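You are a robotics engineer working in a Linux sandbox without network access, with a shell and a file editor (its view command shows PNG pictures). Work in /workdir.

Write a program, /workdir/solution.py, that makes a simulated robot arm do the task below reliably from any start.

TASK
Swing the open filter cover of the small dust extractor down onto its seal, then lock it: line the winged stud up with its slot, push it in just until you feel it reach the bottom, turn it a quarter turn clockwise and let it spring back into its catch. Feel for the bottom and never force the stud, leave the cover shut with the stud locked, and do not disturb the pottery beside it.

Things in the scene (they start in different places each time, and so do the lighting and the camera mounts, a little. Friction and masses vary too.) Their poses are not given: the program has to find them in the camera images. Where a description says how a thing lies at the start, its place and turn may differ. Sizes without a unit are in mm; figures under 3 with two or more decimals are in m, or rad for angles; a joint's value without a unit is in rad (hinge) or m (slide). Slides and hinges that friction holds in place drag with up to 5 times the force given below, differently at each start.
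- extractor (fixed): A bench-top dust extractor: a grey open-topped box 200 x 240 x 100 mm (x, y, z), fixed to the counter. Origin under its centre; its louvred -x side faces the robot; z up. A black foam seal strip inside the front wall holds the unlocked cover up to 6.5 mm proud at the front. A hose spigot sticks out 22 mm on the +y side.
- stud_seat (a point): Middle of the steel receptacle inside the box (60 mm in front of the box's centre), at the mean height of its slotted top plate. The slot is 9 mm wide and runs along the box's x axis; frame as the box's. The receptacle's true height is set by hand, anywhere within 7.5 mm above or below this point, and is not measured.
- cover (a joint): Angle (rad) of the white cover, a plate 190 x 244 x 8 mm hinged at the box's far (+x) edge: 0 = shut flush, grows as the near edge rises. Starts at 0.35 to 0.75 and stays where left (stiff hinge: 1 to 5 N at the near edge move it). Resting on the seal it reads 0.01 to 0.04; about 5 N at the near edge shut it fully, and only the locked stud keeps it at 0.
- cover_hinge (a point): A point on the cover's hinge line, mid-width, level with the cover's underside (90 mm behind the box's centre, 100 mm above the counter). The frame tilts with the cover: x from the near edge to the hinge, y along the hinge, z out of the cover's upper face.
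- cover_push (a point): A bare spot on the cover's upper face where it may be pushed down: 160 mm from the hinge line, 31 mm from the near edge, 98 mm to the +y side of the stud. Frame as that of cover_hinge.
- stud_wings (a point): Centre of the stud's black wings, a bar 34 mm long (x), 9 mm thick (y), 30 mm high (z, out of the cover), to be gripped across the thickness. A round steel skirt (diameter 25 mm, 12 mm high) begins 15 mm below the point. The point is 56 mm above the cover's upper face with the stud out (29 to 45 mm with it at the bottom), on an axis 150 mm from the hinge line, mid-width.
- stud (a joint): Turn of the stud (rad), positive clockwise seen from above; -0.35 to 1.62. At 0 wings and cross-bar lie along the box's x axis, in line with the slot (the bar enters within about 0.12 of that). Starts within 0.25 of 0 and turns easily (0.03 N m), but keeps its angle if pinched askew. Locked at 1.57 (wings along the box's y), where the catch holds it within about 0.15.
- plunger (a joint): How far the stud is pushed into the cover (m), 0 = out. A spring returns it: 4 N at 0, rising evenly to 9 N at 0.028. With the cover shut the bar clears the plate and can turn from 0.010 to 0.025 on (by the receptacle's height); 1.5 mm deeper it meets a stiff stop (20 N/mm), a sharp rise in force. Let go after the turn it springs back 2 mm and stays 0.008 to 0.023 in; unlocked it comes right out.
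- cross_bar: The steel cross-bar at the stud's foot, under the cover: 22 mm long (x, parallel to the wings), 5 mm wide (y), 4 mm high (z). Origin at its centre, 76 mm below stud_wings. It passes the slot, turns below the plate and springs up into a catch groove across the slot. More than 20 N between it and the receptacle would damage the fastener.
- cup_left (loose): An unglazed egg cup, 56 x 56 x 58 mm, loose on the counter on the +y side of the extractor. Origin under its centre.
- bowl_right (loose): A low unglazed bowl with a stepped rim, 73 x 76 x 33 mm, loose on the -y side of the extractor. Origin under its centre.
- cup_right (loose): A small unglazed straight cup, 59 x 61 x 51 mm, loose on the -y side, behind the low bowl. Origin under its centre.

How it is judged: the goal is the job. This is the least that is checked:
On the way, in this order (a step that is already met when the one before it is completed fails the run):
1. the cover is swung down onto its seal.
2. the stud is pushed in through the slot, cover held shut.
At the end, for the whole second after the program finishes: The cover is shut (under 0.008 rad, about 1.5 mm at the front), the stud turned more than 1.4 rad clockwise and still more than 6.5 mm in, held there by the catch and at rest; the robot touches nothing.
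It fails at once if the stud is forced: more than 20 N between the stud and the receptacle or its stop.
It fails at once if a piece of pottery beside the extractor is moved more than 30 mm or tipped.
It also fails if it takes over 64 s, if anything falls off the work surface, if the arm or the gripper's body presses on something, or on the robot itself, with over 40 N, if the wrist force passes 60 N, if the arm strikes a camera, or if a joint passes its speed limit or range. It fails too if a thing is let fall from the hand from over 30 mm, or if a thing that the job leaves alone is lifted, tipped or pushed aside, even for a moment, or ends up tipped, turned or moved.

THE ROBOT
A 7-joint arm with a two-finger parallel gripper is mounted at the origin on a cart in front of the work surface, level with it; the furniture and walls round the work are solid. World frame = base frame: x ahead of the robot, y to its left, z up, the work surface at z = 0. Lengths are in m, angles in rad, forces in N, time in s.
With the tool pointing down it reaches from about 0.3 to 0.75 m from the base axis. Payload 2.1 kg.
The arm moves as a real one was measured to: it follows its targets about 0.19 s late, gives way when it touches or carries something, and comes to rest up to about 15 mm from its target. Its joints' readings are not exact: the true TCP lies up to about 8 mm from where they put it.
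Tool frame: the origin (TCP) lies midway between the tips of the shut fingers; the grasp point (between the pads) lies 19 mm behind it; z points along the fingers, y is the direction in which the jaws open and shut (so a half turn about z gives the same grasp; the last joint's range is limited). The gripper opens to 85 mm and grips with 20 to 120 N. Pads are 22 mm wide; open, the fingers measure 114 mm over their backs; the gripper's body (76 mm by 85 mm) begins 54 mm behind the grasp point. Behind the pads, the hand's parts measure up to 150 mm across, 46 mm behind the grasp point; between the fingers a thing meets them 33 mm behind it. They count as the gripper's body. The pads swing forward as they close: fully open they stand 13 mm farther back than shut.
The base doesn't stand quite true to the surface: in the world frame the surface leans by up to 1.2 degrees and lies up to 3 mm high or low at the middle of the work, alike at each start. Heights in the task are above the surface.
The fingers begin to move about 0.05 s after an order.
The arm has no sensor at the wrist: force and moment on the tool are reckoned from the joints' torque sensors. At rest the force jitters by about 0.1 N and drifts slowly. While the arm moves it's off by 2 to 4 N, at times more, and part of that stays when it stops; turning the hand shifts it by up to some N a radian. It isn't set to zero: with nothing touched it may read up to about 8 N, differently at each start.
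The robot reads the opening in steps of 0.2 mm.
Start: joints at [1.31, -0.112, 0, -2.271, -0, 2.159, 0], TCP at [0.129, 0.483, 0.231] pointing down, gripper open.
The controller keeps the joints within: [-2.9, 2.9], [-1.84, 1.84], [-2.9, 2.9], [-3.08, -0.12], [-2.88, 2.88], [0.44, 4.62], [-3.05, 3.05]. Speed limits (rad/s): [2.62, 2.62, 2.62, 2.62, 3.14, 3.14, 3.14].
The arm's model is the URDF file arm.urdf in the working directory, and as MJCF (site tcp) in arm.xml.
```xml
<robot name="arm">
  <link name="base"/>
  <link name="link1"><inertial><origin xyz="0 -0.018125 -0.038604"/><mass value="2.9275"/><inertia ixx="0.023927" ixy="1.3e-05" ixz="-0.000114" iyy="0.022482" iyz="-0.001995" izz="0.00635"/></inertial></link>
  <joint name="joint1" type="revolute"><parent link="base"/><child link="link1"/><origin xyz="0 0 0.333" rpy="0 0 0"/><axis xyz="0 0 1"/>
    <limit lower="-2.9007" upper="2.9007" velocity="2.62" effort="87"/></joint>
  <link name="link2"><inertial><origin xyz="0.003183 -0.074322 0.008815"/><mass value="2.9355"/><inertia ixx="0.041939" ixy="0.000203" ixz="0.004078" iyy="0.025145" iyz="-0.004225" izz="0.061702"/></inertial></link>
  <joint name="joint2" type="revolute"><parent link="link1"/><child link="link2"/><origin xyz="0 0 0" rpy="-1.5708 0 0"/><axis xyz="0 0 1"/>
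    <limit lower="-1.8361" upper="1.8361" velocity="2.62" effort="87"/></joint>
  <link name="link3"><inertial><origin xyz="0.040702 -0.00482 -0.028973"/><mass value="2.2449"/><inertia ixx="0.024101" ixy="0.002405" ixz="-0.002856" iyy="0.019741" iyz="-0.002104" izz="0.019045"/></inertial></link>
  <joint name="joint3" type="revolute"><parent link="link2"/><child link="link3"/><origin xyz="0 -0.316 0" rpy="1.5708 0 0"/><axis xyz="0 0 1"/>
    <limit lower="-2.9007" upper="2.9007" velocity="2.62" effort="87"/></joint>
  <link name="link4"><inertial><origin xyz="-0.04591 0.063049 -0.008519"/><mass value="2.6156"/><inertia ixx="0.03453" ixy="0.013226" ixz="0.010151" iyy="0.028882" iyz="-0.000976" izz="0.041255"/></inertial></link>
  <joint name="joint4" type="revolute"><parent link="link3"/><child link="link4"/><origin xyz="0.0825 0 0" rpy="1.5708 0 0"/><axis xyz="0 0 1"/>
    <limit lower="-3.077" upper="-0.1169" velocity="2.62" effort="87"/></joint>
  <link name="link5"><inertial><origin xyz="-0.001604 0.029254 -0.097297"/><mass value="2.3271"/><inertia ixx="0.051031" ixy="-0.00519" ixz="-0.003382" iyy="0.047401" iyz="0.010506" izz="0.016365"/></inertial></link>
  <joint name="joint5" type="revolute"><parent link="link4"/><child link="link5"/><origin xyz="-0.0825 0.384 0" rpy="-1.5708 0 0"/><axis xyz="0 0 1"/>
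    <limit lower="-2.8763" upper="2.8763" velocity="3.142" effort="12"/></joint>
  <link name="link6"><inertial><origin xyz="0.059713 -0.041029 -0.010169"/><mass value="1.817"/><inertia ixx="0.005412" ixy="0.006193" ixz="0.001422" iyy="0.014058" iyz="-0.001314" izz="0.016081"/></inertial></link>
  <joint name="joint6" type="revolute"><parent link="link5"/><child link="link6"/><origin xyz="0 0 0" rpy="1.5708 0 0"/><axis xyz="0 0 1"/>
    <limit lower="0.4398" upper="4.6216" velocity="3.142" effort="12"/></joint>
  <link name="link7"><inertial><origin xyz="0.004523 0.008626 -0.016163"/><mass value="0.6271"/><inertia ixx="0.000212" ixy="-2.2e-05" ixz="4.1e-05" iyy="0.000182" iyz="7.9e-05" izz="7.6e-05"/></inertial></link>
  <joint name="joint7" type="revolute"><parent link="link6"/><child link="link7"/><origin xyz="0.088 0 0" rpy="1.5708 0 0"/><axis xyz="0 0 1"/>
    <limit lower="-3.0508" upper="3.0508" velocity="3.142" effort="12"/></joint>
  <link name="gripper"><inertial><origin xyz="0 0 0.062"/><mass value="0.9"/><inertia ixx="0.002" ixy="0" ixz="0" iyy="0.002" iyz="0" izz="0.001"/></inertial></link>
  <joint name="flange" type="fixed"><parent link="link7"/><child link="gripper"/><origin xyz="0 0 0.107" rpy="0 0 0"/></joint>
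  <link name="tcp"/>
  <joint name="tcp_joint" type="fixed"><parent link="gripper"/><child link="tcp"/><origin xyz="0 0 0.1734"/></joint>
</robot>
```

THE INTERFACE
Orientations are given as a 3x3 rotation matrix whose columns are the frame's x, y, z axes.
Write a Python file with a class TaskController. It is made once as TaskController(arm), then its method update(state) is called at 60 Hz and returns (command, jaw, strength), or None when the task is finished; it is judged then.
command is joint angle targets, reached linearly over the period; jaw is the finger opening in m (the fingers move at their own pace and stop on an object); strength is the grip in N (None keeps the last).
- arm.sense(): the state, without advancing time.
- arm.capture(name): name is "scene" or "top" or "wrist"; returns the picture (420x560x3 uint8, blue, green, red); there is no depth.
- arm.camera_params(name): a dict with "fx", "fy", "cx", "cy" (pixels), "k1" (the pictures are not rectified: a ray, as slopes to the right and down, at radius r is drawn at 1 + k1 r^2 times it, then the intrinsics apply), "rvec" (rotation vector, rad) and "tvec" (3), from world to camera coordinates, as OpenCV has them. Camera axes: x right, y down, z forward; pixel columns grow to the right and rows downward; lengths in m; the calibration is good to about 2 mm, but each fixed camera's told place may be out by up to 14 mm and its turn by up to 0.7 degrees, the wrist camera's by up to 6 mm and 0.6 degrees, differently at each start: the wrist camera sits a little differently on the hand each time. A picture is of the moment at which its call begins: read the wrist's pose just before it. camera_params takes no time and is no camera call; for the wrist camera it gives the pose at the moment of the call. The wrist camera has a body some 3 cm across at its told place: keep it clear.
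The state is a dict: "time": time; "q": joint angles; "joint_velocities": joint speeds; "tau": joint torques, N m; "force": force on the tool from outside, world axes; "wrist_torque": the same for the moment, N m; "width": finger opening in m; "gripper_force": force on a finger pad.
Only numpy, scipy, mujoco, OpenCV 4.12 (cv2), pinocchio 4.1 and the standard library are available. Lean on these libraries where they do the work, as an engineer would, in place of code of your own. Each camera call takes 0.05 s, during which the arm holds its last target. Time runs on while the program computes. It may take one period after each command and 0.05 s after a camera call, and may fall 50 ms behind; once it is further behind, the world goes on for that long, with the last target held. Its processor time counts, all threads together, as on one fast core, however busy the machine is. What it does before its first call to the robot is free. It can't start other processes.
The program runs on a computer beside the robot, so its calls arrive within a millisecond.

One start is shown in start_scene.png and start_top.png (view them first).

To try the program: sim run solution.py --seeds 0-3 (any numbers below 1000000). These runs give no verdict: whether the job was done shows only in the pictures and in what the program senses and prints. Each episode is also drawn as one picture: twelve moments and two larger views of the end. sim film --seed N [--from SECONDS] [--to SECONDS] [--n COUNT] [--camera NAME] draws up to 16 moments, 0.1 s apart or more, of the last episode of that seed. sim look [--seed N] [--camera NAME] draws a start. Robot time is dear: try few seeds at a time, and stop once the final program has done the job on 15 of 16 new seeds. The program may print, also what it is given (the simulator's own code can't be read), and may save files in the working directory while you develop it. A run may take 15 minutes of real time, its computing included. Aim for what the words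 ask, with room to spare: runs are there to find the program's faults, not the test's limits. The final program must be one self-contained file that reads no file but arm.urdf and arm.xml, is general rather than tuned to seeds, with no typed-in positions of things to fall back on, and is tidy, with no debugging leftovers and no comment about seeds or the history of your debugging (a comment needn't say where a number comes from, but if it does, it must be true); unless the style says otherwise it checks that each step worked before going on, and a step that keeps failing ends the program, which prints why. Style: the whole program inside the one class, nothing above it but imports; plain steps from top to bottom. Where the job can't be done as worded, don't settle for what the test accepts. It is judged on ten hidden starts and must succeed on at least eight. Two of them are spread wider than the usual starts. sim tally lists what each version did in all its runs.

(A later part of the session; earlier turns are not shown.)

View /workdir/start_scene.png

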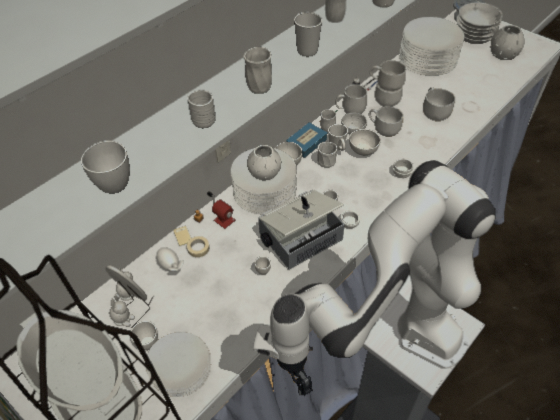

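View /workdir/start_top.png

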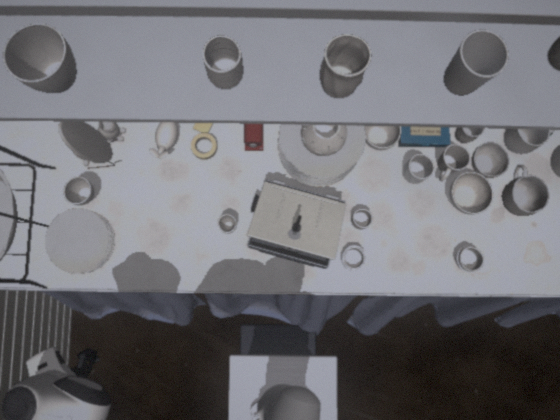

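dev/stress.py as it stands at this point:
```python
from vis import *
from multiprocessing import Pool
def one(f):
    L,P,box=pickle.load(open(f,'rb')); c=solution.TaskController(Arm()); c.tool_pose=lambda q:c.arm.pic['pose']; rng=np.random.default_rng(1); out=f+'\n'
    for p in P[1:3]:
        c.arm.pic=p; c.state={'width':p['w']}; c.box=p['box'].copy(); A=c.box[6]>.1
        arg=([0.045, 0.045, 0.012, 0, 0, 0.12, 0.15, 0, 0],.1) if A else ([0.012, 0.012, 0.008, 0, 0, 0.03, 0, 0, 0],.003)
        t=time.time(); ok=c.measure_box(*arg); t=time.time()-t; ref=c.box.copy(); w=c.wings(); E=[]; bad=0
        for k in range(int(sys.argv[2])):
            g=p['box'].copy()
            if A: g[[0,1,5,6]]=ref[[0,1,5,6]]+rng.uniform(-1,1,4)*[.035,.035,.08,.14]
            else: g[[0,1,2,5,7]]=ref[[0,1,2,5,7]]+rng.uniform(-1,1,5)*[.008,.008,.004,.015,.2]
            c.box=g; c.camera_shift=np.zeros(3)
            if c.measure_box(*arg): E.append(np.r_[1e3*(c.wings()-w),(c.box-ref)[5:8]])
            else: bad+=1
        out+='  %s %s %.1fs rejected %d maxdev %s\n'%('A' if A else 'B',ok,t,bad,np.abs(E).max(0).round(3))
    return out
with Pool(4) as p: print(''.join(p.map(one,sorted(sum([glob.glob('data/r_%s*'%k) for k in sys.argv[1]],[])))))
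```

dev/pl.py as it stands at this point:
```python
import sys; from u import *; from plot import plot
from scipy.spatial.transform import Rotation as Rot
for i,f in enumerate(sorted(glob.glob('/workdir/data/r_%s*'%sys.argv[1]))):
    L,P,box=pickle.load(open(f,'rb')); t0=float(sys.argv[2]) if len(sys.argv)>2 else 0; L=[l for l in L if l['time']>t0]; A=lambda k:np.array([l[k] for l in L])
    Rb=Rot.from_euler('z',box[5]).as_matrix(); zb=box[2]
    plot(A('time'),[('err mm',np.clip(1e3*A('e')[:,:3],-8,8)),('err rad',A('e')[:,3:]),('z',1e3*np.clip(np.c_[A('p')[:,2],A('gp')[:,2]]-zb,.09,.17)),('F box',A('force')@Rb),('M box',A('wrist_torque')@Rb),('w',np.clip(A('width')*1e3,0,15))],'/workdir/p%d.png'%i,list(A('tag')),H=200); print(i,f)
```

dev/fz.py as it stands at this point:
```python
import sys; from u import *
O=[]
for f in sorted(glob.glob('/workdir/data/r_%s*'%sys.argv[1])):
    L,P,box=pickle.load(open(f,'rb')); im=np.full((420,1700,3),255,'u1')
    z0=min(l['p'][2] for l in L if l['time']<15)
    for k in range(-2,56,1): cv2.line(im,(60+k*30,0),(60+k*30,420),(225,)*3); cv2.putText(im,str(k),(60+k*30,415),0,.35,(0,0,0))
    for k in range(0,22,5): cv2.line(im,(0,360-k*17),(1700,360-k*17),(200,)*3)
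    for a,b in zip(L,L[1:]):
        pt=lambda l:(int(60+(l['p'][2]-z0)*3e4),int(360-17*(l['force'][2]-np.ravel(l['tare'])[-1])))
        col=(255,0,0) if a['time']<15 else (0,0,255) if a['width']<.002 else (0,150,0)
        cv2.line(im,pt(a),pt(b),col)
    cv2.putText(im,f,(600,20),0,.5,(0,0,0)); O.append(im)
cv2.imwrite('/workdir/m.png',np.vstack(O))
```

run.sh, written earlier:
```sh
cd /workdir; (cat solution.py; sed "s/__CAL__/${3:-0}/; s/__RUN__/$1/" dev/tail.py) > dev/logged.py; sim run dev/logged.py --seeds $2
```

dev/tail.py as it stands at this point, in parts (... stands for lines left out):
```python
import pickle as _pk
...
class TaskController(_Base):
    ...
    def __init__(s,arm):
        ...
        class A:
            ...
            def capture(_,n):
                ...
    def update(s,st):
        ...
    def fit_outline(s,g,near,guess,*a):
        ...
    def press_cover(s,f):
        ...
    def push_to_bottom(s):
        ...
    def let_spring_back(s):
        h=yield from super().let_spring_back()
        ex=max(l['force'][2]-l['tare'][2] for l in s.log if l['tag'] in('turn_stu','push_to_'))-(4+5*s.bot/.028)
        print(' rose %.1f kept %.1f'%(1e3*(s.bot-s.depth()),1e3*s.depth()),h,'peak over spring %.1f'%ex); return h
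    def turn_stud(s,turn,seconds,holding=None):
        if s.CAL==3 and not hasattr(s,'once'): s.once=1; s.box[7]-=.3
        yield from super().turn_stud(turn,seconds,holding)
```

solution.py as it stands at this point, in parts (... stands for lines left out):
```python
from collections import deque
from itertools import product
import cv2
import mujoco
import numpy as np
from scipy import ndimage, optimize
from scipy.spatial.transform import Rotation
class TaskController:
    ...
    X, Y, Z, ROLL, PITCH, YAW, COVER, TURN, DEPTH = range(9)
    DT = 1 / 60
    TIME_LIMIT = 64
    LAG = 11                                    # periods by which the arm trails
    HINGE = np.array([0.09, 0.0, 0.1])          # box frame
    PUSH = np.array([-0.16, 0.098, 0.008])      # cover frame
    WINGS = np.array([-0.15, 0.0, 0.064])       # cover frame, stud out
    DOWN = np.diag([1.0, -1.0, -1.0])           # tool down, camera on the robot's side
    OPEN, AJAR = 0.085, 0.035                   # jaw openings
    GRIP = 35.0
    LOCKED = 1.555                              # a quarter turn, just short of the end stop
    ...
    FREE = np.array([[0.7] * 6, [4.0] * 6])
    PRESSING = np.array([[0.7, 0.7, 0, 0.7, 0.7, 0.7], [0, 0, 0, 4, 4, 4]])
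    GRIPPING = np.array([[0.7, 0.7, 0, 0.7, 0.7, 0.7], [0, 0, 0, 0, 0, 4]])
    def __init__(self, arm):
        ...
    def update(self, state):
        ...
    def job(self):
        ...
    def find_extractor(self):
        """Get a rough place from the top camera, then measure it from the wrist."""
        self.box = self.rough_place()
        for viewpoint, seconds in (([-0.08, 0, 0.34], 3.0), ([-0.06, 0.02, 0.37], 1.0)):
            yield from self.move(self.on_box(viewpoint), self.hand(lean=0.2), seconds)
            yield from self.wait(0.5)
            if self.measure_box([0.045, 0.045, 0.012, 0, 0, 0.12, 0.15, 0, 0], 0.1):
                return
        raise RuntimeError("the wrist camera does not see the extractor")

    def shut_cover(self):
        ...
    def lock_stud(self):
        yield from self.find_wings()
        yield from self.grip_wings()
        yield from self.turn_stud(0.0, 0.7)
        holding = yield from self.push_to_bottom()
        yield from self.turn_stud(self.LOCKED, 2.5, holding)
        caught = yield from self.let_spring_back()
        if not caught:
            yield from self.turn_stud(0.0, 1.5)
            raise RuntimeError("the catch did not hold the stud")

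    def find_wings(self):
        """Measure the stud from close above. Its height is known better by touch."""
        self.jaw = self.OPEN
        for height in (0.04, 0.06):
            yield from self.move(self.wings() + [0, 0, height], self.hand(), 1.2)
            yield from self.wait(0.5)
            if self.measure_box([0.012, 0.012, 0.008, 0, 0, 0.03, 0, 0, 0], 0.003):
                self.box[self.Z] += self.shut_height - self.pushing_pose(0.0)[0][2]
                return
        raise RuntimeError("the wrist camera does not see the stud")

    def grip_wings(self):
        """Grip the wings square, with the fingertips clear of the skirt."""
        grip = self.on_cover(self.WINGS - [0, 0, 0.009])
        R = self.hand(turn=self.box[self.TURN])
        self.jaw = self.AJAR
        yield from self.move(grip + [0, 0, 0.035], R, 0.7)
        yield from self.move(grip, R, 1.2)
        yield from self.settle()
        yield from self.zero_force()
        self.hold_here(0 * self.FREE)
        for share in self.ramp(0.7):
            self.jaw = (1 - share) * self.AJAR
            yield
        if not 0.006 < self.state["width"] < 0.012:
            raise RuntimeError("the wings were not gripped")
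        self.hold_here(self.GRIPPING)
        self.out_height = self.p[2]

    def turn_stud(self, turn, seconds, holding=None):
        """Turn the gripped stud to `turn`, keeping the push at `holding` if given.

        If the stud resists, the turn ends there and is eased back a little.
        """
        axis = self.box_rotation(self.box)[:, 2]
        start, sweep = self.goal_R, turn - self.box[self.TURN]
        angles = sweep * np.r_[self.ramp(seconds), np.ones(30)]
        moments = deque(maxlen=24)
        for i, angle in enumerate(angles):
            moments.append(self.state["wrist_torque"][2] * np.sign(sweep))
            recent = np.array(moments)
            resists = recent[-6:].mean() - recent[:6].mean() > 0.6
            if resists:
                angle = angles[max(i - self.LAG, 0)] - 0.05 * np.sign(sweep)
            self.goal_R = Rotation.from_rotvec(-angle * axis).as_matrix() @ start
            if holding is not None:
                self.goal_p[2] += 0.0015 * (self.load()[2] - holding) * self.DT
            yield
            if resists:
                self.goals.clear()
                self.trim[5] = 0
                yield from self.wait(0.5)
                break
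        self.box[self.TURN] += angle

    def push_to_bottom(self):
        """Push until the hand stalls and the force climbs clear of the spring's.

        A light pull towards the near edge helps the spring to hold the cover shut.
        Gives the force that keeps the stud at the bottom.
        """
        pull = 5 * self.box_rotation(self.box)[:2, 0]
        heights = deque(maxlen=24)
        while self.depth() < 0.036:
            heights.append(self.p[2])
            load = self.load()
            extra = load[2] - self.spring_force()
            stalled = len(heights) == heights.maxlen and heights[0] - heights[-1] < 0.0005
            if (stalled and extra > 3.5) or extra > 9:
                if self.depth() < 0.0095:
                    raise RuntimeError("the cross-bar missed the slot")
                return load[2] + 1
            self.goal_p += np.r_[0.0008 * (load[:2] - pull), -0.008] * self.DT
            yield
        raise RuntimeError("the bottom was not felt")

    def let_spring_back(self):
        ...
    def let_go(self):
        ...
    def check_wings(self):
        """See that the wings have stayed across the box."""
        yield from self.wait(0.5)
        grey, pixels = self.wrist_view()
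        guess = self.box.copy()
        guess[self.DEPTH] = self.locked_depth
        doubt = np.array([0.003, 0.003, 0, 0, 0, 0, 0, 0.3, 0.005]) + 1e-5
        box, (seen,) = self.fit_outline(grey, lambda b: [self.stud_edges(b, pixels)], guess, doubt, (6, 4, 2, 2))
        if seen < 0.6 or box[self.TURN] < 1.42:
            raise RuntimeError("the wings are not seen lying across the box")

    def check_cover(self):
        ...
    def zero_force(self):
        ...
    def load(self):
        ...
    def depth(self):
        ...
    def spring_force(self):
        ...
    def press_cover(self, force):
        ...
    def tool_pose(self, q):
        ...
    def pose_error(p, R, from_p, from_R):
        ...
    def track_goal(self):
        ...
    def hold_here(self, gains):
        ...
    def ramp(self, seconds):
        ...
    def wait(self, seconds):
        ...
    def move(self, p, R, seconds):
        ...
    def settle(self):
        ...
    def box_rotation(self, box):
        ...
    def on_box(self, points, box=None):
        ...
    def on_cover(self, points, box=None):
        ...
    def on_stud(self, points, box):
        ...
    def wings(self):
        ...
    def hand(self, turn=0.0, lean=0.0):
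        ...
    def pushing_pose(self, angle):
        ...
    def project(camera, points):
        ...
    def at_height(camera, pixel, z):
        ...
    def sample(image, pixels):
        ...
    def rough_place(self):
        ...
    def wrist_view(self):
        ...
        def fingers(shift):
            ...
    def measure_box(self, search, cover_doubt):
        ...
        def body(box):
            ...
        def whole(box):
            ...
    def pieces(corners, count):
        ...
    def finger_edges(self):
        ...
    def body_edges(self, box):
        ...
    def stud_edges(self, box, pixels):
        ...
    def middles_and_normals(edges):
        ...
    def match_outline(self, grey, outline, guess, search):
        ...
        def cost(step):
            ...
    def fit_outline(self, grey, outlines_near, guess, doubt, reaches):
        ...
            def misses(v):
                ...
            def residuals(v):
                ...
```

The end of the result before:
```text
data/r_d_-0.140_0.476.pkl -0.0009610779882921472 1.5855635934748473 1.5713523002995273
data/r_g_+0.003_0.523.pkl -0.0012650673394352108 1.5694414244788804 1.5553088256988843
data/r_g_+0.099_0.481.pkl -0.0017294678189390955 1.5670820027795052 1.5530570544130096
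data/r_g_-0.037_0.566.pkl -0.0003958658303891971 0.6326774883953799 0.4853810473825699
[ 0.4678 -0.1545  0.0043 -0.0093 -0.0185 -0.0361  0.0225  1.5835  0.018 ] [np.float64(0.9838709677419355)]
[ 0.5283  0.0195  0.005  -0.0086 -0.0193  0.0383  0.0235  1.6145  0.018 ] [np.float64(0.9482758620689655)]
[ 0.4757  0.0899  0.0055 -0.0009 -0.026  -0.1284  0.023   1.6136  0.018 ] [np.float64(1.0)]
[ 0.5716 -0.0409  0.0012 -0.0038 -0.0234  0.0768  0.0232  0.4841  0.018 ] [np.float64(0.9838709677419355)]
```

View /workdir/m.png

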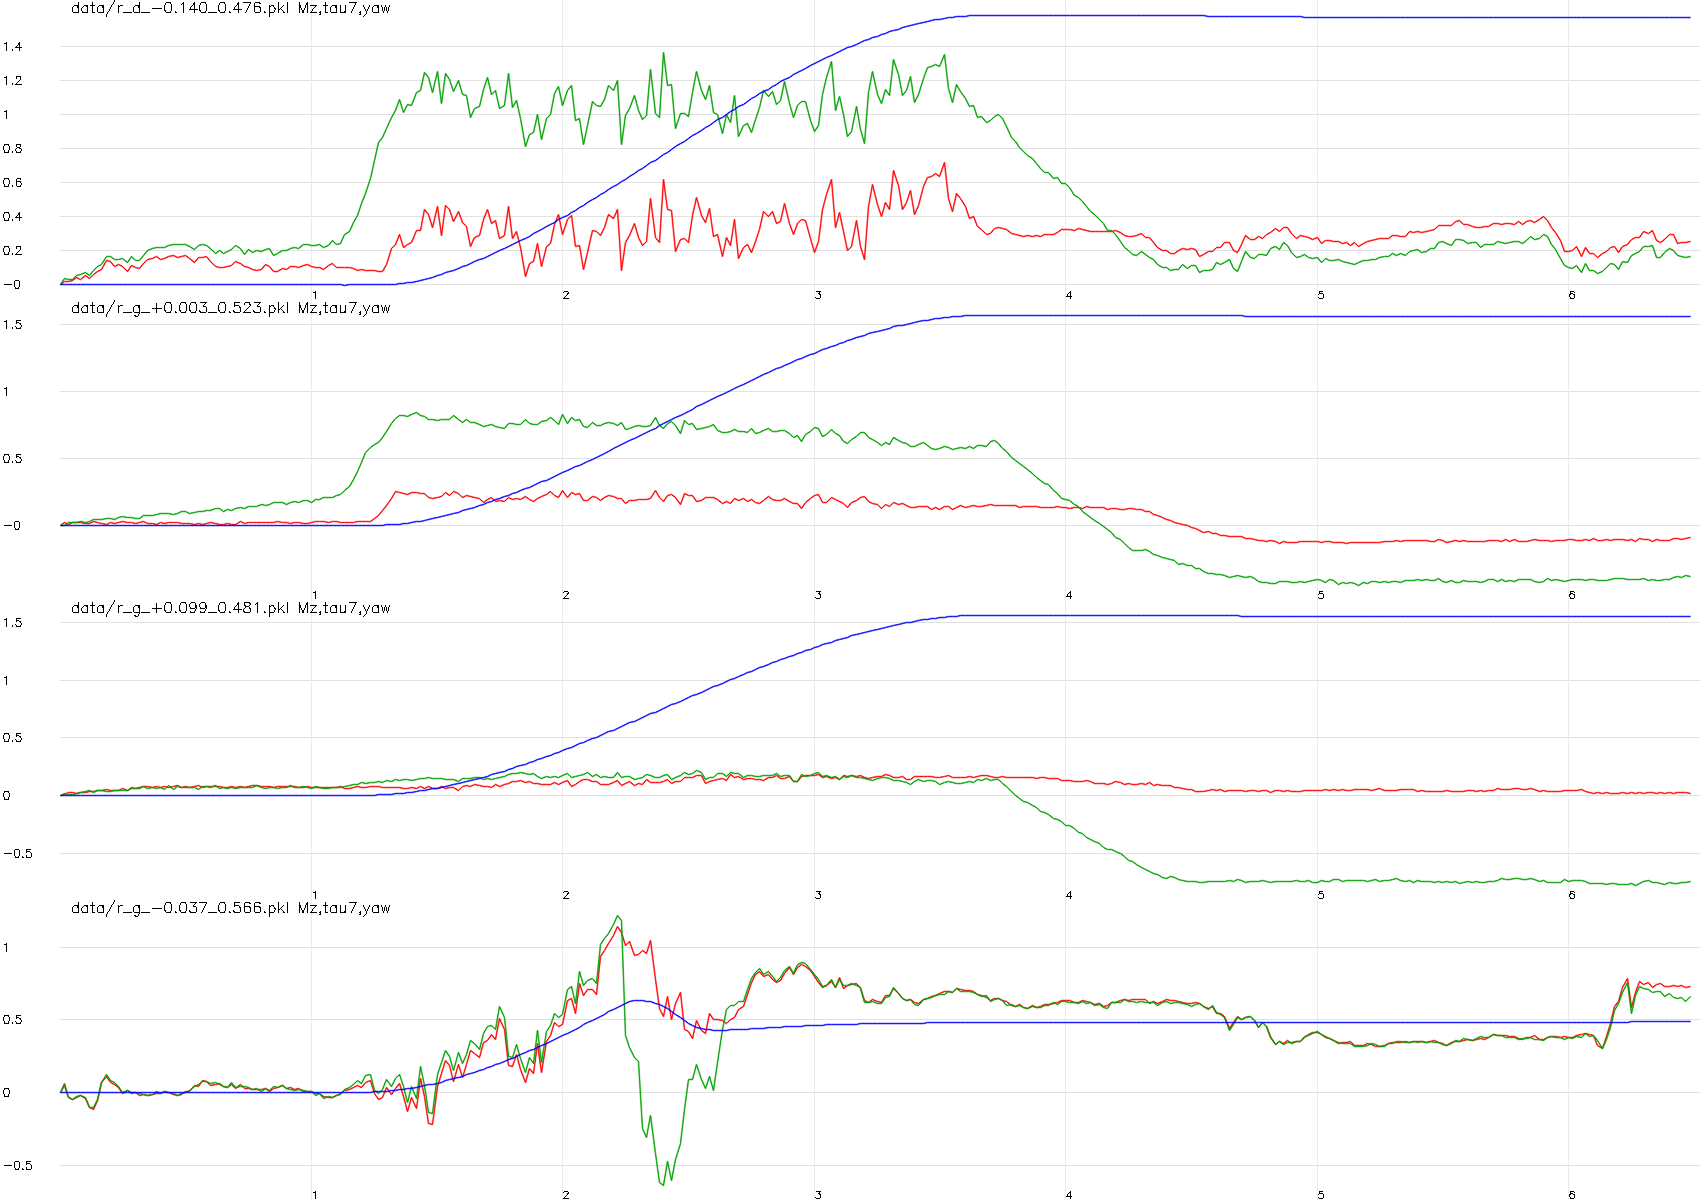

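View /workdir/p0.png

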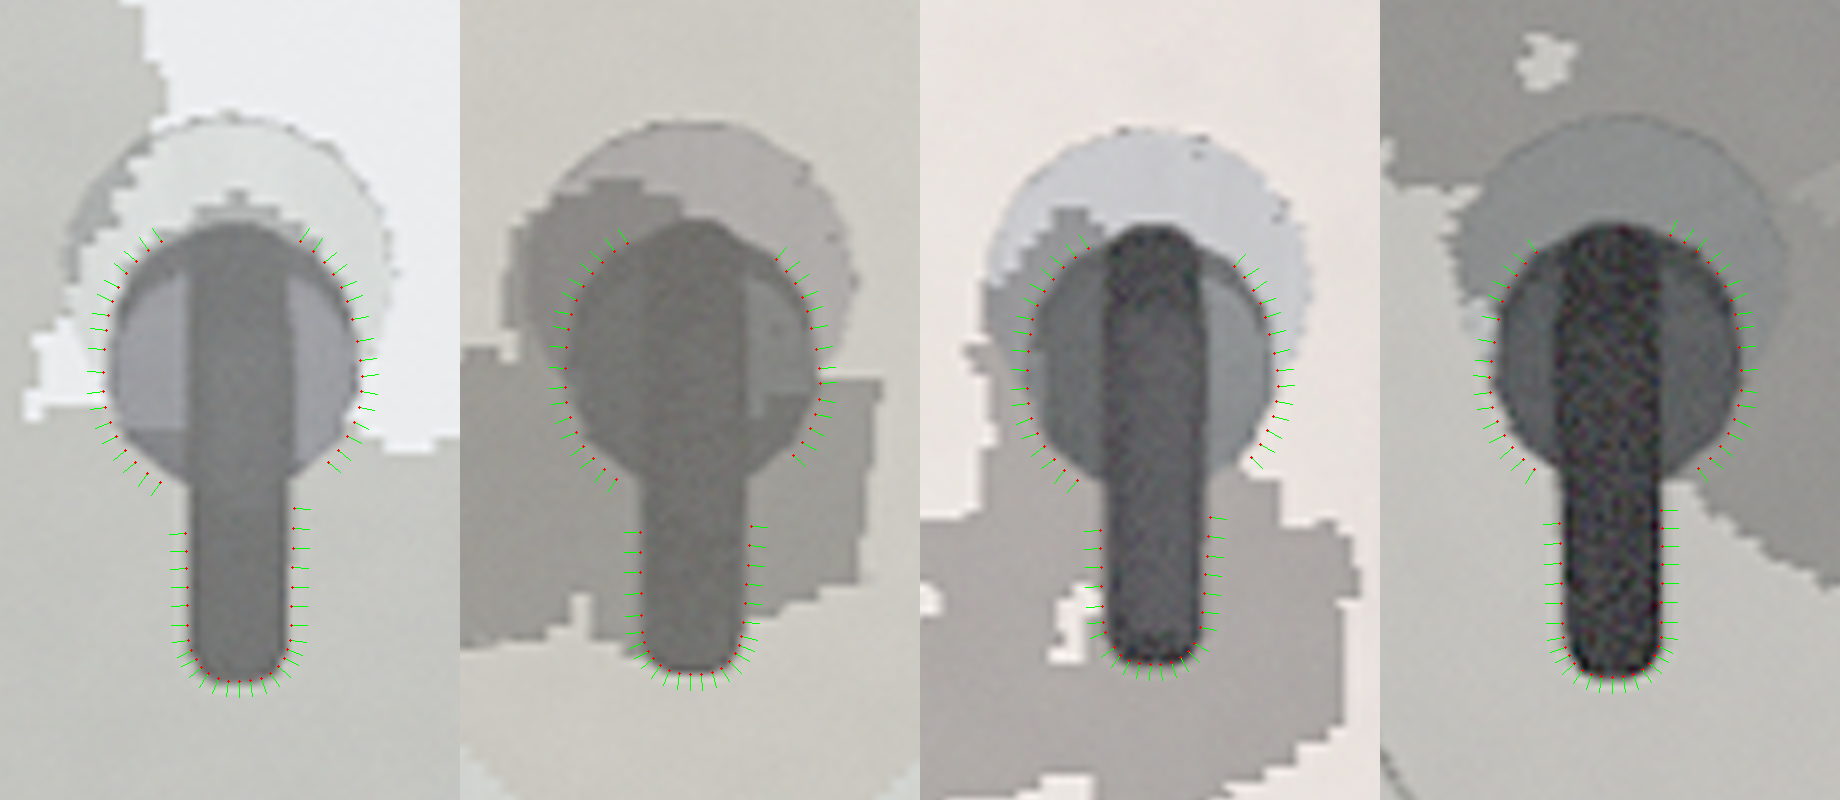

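```bash
cd /workdir; python3 - <<'E'
s=open('solution.py').read()
a=s.index("    def turn_stud"); b=s.index("    def push_to_bottom")
s=s[:a]+'''    def turn_stud(self, turn, holding=None):
        """Turn the gripped stud to `turn`, keeping the push at `holding` if given.

        The moment reading is noisy, so resistance is believed only when felt twice.
        """
        for _ in range(2):
            resisted = yield from self.turn_until_resisted(turn - self.box[self.TURN], holding)
            if not resisted:
                return

    def turn_until_resisted(self, sweep, holding):
        axis = self.box_rotation(self.box)[:, 2]
        start = self.goal_R
        angles = sweep * np.r_[self.ramp(0.5 + 1.3 * abs(sweep)), np.ones(30)]
        moments = []
        for i, angle in enumerate(angles):
            moments.append(self.state["wrist_torque"][2] * np.sign(sweep))
            resisted = np.mean(moments[-6:]) - np.mean(moments[-24:][:6]) > 1.0
            if resisted:                        # ease back from where the hand has got to
                angle = angles[max(i - self.LAG, 0)] - 0.05 * np.sign(sweep)
            self.goal_R = Rotation.from_rotvec(-angle * axis).as_matrix() @ start
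            if holding is not None:
                self.goal_p[2] += 0.0015 * (self.load()[2] - holding) * self.DT
            yield
            if resisted:
                self.goals.clear()
                self.trim[5] = 0
                yield from self.wait(0.5)
                break
        self.box[self.TURN] += angle
        return resisted

'''+s[b:]
s=s.replace("turn_stud(0.0, 0.7)","turn_stud(0.0)").replace("turn_stud(self.LOCKED, 2.5, holding)","turn_stud(self.LOCKED, holding)").replace("turn_stud(0.0, 1.5)","turn_stud(0.0)")
s=s.replace("[0, 0, 0.035], R, 0.7)","[0, 0, 0.035], R, 0.6 + 0.7 * abs(self.box[self.TURN]))")
s=s.replace("        guess[self.DEPTH] = self.locked_depth\n","        guess[[self.COVER, self.DEPTH]] = 0.0, self.locked_depth\n")
open('solution.py','w').write(s)
t=open('dev/tail.py').read().replace("turn,seconds,holding","turn,holding"); open('dev/tail.py','w').write(t)
E
bash dev/run.sh h 101; bash dev/run.sh h 103-105
```

```text
seed 101: ran (41.29 s, 1.64 s of it while the program computed)
  peaks (forces smoothed over 0.04 s; joint_speed as a share of its limit): {'wrist_N': 19.66, 'joint_speed': 0.42}
  printed:
     fit -0.0045 0.0011 0.0037 seen [0.81]
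     fit 0.5703 -0.0446 -0.0005 -0.0054 -0.0116 0.0688 0.4697 -0.0022 -0.0000 seen [0.92 0.8 ]
     press 0.1110 vs model 4.9 mm
     fit 0.5691 -0.0403 -0.0016 -0.0038 -0.0234 0.0768 0.0232 0.2023 -0.0000 seen [1. 1.]
     bottom 14.1 mm hold 11.1 spring 6.5
     rose 3.9 kept 10.2 True peak over spring 4.1
     fit 0.5711 -0.0412 0.0050 -0.0038 -0.0234 0.0768 -0.0000 1.5400 0.0156 seen [0.97]
     press 0.1112 vs model 0.2 mm
    Done: the cover is shut and the stud is locked.
    data/r_h_-0.037_0.566.pkl
seed 101 drawn, picture: /workdir/pics/film_21_101.png
1 run
seed 103: ran (44.53 s, 1.64 s of it while the program computed)
  peaks (forces smoothed over 0.04 s; joint_speed as a share of its limit): {'wrist_N': 21.23, 'joint_speed': 0.42}
  printed:
     fit 0.5005 -0.1467 -0.0007 -0.0092 -0.0124 0.0066 0.6992 -0.1862 0.0000 seen [0.89 1.  ]
     press 0.1090 vs model 3.4 mm
     fit 0.5004 -0.1427 -0.0018 -0.0096 -0.0241 0.0147 0.0226 -0.1923 0.0000 seen [0.98 1.  ]
     bottom 23.0 mm hold 12.7 spring 8.1
     rose 4.1 kept 18.9 True peak over spring 4.0
     fit 0.5029 -0.1413 0.0036 -0.0096 -0.0241 0.0147 0.0000 1.5280 0.0200 seen [1.]
     press 0.1092 vs model 0.2 mm
    Done: the cover is shut and the stud is locked.
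    data/r_h_-0.114_0.504.pkl
seed 104: ran (41.01 s, 1.46 s of it while the program computed)
  peaks (forces smoothed over 0.04 s; joint_speed as a share of its limit): {'wrist_N': 20.34, 'joint_speed': 0.42}
  printed:
     fit 0.4626 0.1524 0.0015 0.0022 -0.0188 0.0381 0.5078 0.1187 -0.0000 seen [0.98 0.98]
     press 0.1125 vs model 4.1 mm
     fit 0.4590 0.1552 0.0019 0.0028 -0.0293 0.0483 0.0233 0.1090 -0.0000 seen [1. 1.]
     bottom 16.6 mm hold 11.5 spring 7.0
     rose 3.7 kept 12.9 True peak over spring 3.9
     fit -0.0053 -0.0010 0.0026 seen [0.89]
     fit 0.4622 0.1555 0.0063 0.0028 -0.0293 0.0483 0.0000 1.5479 0.0163 seen [1.]
     press 0.1126 vs model 0.1 mm
    Done: the cover is shut and the stud is locked.
    data/r_h_+0.160_0.441.pkl
seed 105: ran (41.59 s, 1.43 s of it while the program computed)
  peaks (forces smoothed over 0.04 s; joint_speed as a share of its limit): {'wrist_N': 18.5, 'joint_speed': 0.43}
  printed:
     fit -0.0007 0.0060 0.0023 seen [0.83]
     fit 0.5285 0.0738 0.0038 -0.0014 -0.0133 -0.2553 0.5059 -0.1559 -0.0000 seen [0.98 1.  ]
     press 0.1129 vs model 2.1 mm
     fit -0.0008 0.0060 0.0022 seen [0.83]
     fit 0.5254 0.0773 0.0013 -0.0036 -0.0249 -0.2502 0.0233 -0.1571 -0.0000 seen [0.98 0.98]
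     bottom 15.1 mm hold 11.3 spring 6.7
     rose 3.9 kept 11.2 True peak over spring 4.2
     fit -0.0008 0.0060 0.0022 seen [0.83]
     fit 0.5273 0.0780 0.0070 -0.0036 -0.0249 -0.2502 -0.0000 1.5360 0.0137 seen [0.98]
     press 0.1131 vs model 0.2 mm
    Done: the cover is shut and the stud is locked.
    data/r_h_+0.097_0.533.pkl
seed 103 drawn, picture: /workdir/pics/film_24_103.png
seed 104 drawn, picture: /workdir/pics/film_24_104.png
seed 105 drawn, picture: /workdir/pics/film_24_105.png
3 run
```

```bash
cd /workdir; sed -i 's/0, 0, 0.12, 0.15, 0, 0\]/0, 0, 0.12, 0.15, 0.25, 0]/; s/0, 0, 0.03, 0, 0, 0\]/0, 0, 0.03, 0, 0.3, 0]/' solution.py dev/stress.py; sed -i 's/.015,.2\]/.015,.45]/' dev/stress.py; grep -n "measure_box(\[" solution.py; cd dev;  OMP_NUM_THREADS=1 python3 stress.py cdgh 12
```

```text
98:            if self.measure_box([0.045, 0.045, 0.012, 0, 0, 0.12, 0.15, 0.25, 0], 0.1):
137:            if self.measure_box([0.012, 0.012, 0.008, 0, 0, 0.03, 0, 0.3, 0], 0.003):
data/r_c_+0.148_0.466.pkl
  A True 1.1s rejected 0 maxdev [0.031 0.015 0.058 0.    0.001 0.005]
  B True 0.6s rejected 0 maxdev [0.148 0.034 0.173 0.    0.    0.001]
data/r_c_+0.178_0.509.pkl
  A True 1.2s rejected 0 maxdev [0.587 0.455 1.299 0.001 0.002 0.577]
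  B True 0.8s rejected 0 maxdev [0.061 0.038 0.252 0.    0.    0.002]
data/r_c_-0.020_0.557.pkl
  A True 1.2s rejected 0 maxdev [0.152 0.023 0.229 0.    0.001 0.001]
  B True 0.7s rejected 0 maxdev [0.054 0.018 0.097 0.    0.    0.004]
data/r_d_-0.016_0.495.pkl
  A True 1.4s rejected 0 maxdev [0.039 0.038 0.102 0.    0.    0.004]
  B True 0.6s rejected 0 maxdev [0.142 0.108 0.332 0.001 0.    0.006]
data/r_d_-0.108_0.569.pkl
  A True 1.2s rejected 0 maxdev [0.264 0.481 0.377 0.    0.    0.501]
  B True 0.6s rejected 0 maxdev [0.044 0.023 0.183 0.    0.    0.002]
data/r_d_-0.124_0.544.pkl
  A True 1.3s rejected 0 maxdev [0.076 0.018 0.119 0.    0.    0.001]
  A True 1.0s rejected 0 maxdev [0.071 0.057 0.215 0.    0.001 0.007]
data/r_d_-0.140_0.476.pkl
  A True 1.3s rejected 0 maxdev [0.171 0.421 0.297 0.    0.001 0.621]
  B True 0.6s rejected 0 maxdev [0.069 0.03  0.143 0.    0.    0.003]
data/r_g_+0.003_0.523.pkl
  A True 1.4s rejected 0 maxdev [0.219 0.426 0.338 0.001 0.001 0.221]
  B True 0.7s rejected 0 maxdev [0.12  0.036 0.138 0.    0.    0.006]
data/r_g_+0.099_0.481.pkl
  A True 1.6s rejected 0 maxdev [0.232 0.054 0.381 0.001 0.002 0.002]
  B True 0.6s rejected 0 maxdev [0.206 0.098 0.483 0.    0.    0.012]
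data/r_g_-0.037_0.566.pkl
  A True 1.0s rejected 0 maxdev [0.108 0.514 0.275 0.    0.001 0.2  ]
  B True 0.7s rejected 0 maxdev [0.075 0.01  0.138 0.    0.    0.001]
data/r_h_+0.097_0.533.pkl
  A True 1.3s rejected 0 maxdev [0.371 0.027 0.393 0.    0.003 0.517]
  B True 0.7s rejected 0 maxdev [0.114 0.045 0.285 0.001 0.    0.006]
data/r_h_+0.160_0.441.pkl
  A True 1.2s rejected 0 maxdev [0.08  0.013 0.14  0.    0.    0.002]
  B True 0.7s rejected 0 maxdev [0.078 0.031 0.07  0.001 0.    0.002]
data/r_h_-0.037_0.566.pkl
  A True 1.0s rejected 0 maxdev [0.108 0.514 0.275 0.    0.001 0.2  ]
  B True 0.6s rejected 0 maxdev [0.075 0.01  0.138 0.    0.    0.001]
data/r_h_-0.114_0.504.pkl
  A True 1.3s rejected 0 maxdev [0.095 0.42  0.189 0.    0.001 0.599]
  B True 0.7s rejected 0 maxdev [0.067 0.019 0.174 0.    0.    0.003]
```

```bash
cd /workdir; python3 - <<'E'
s=open('solution.py').read()
s=s.replace("""0.15, 0.25, 0], 0.1):
                return""","""0.15, 0, 0], 0.1):
                self.box[self.TURN] = 0.0       # too far off to tell; measured later
                return""")
open('solution.py','w').write(s)
E
sim run solution.py --seeds 200-207
```

```text
seed 200: ran (39.99 s, 1.64 s of it while the program computed)
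  peaks (forces smoothed over 0.04 s; joint_speed as a share of its limit): {'wrist_N': 20.1, 'joint_speed': 0.41}
  printed:
    Done: the cover is shut and the stud is locked.
seed 201: ran (43.95 s, 1.73 s of it while the program computed)
  peaks (forces smoothed over 0.04 s; joint_speed as a share of its limit): {'wrist_N': 20.0, 'joint_speed': 0.42}
  printed:
    Done: the cover is shut and the stud is locked.
seed 202: ran (41.42 s, 1.7 s of it while the program computed)
  peaks (forces smoothed over 0.04 s; joint_speed as a share of its limit): {'wrist_N': 20.96, 'joint_speed': 0.42}
  printed:
    Done: the cover is shut and the stud is locked.
seed 203: ran (43.39 s, 1.68 s of it while the program computed)
  peaks (forces smoothed over 0.04 s; joint_speed as a share of its limit): {'wrist_N': 20.57, 'joint_speed': 0.42}
  printed:
    Done: the cover is shut and the stud is locked.
seed 204: ran (43.55 s, 1.65 s of it while the program computed)
  peaks (forces smoothed over 0.04 s; joint_speed as a share of its limit): {'wrist_N': 20.14, 'joint_speed': 0.42}
  printed:
    Done: the cover is shut and the stud is locked.
seed 205: ran (43.26 s, 1.39 s of it while the program computed)
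  peaks (forces smoothed over 0.04 s; joint_speed as a share of its limit): {'wrist_N': 19.48, 'joint_speed': 0.42}
  printed:
    Done: the cover is shut and the stud is locked.
seed 206: ran (40.66 s, 1.46 s of it while the program computed)
  peaks (forces smoothed over 0.04 s; joint_speed as a share of its limit): {'wrist_N': 18.97, 'joint_speed': 0.41}
  printed:
    Done: the cover is shut and the stud is locked.
seed 207: ran (41.08 s, 1.7 s of it while the program computed)
  peaks (forces smoothed over 0.04 s; joint_speed as a share of its limit): {'wrist_N': 19.88, 'joint_speed': 0.41}
  printed:
    Done: the cover is shut and the stud is locked.
seed 200 drawn, picture: /workdir/pics/film_32_200.png
seed 201 drawn, picture: /workdir/pics/film_32_201.png
seed 202 drawn, picture: /workdir/pics/film_32_202.png
seed 203 drawn, picture: /workdir/pics/film_32_203.png
seed 204 drawn, picture: /workdir/pics/film_32_204.png
seed 205 drawn, picture: /workdir/pics/film_32_205.png
seed 206 drawn, picture: /workdir/pics/film_32_206.png
seed 207 drawn, picture: /workdir/pics/film_32_207.png
8 run
```

View /workdir/pics/film_32_201.png

```bash
cd /workdir; sim run solution.py --seeds 208-215
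```

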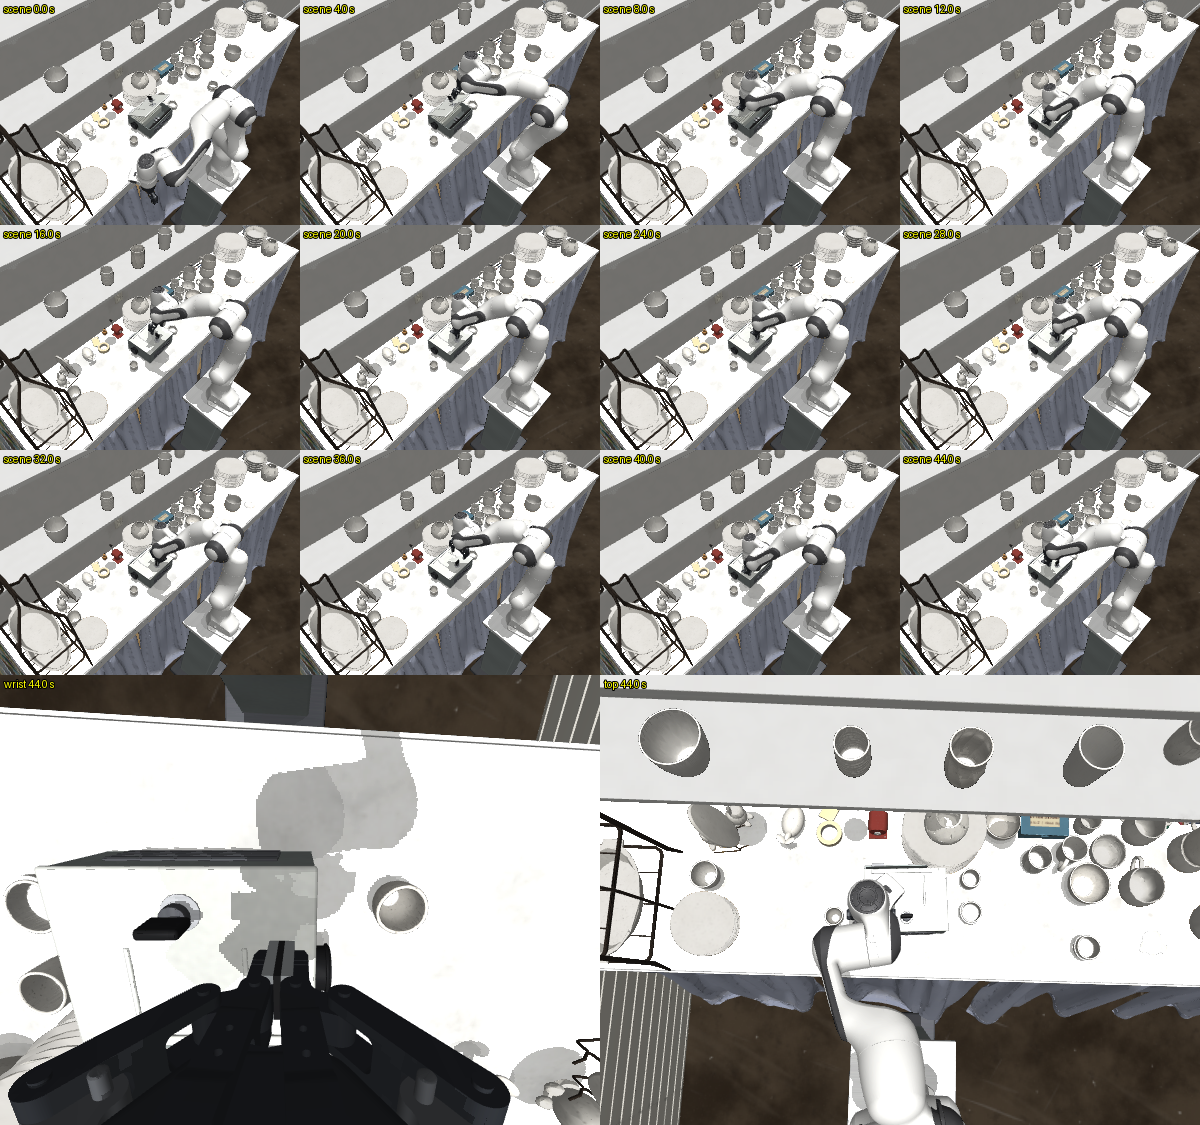

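```text
seed 208: ran (46.61 s, 2.12 s of it while the program computed)
  peaks (forces smoothed over 0.04 s; joint_speed as a share of its limit): {'wrist_N': 18.46, 'joint_speed': 0.58}
  printed:
    Trying the stud again: the stud did not spring back.
    Stopped: the wings were not gripped.
seed 209: ran (41.42 s, 1.73 s of it while the program computed)
  peaks (forces smoothed over 0.04 s; joint_speed as a share of its limit): {'wrist_N': 19.73, 'joint_speed': 0.43}
  printed:
    Done: the cover is shut and the stud is locked.
seed 210: ran (41.41 s, 1.62 s of it while the program computed)
  peaks (forces smoothed over 0.04 s; joint_speed as a share of its limit): {'wrist_N': 18.97, 'joint_speed': 0.42}
  printed:
    Done: the cover is shut and the stud is locked.
seed 211: ran (41.17 s, 1.58 s of it while the program computed)
  peaks (forces smoothed over 0.04 s; joint_speed as a share of its limit): {'wrist_N': 21.5, 'joint_speed': 0.41}
  printed:
    Done: the cover is shut and the stud is locked.
seed 212: ran (39.93 s, 1.71 s of it while the program computed)
  peaks (forces smoothed over 0.04 s; joint_speed as a share of its limit): {'wrist_N': 21.52, 'joint_speed': 0.42}
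  printed:
    Done: the cover is shut and the stud is locked.
seed 213: ran (40.46 s, 1.71 s of it while the program computed)
  peaks (forces smoothed over 0.04 s; joint_speed as a share of its limit): {'wrist_N': 20.38, 'joint_speed': 0.43}
  printed:
    Done: the cover is shut and the stud is locked.
seed 214: ran (40.47 s, 1.68 s of it while the program computed)
  peaks (forces smoothed over 0.04 s; joint_speed as a share of its limit): {'wrist_N': 20.99, 'joint_speed': 0.41}
  printed:
    Done: the cover is shut and the stud is locked.
seed 215: ran (41.92 s, 1.8 s of it while the program computed)
  peaks (forces smoothed over 0.04 s; joint_speed as a share of its limit): {'wrist_N': 21.34, 'joint_speed': 0.43}
  printed:
    Done: the cover is shut and the stud is locked.
seed 208 drawn, picture: /workdir/pics/film_40_208.png
seed 209 drawn, picture: /workdir/pics/film_40_209.png
seed 210 drawn, picture: /workdir/pics/film_40_210.png
seed 211 drawn, picture: /workdir/pics/film_40_211.png
seed 212 drawn, picture: /workdir/pics/film_40_212.png
seed 213 drawn, picture: /workdir/pics/film_40_213.png
seed 214 drawn, picture: /workdir/pics/film_40_214.png
seed 215 drawn, picture: /workdir/pics/film_40_215.png
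8 run
```

```bash
cd /workdir; bash dev/run.sh i 208; python3 dev/pl.py i 17; python3 dev/fz.py i
```

View /workdir/p0.png

View /workdir/pics/film_40_208.png

```text
seed 208: ran (46.82 s, 2.23 s of it while the program computed)
  peaks (forces smoothed over 0.04 s; joint_speed as a share of its limit): {'wrist_N': 19.06, 'joint_speed': 0.58}
  printed:
     fit 0.5176 -0.1271 -0.0006 -0.0044 -0.0053 -0.1573 0.7351 -0.1909 -0.0000 seen [0.96 1.  ]
     press 0.1098 vs model 3.1 mm
     fit 0.5179 -0.1240 -0.0020 -0.0062 -0.0186 -0.1528 0.0230 -0.2057 -0.0000 seen [1.   0.98]
     bottom 25.9 mm hold 13.3 spring 8.6
    Trying the stud again: the stud did not spring back.
     fit 0.0001 0.0032 0.0042 seen [0.83]
     fit 0.5205 -0.1243 -0.0243 -0.0044 -0.0245 -0.1554 0.0164 1.5574 0.0000 seen [0.75 0.99]
    Stopped: the wings were not gripped.
    data/r_i_-0.119_0.517.pkl
seed 208 drawn, picture: /workdir/pics/film_41_208.png
1 run
0 /workdir/data/r_i_-0.119_0.517.pkl
```

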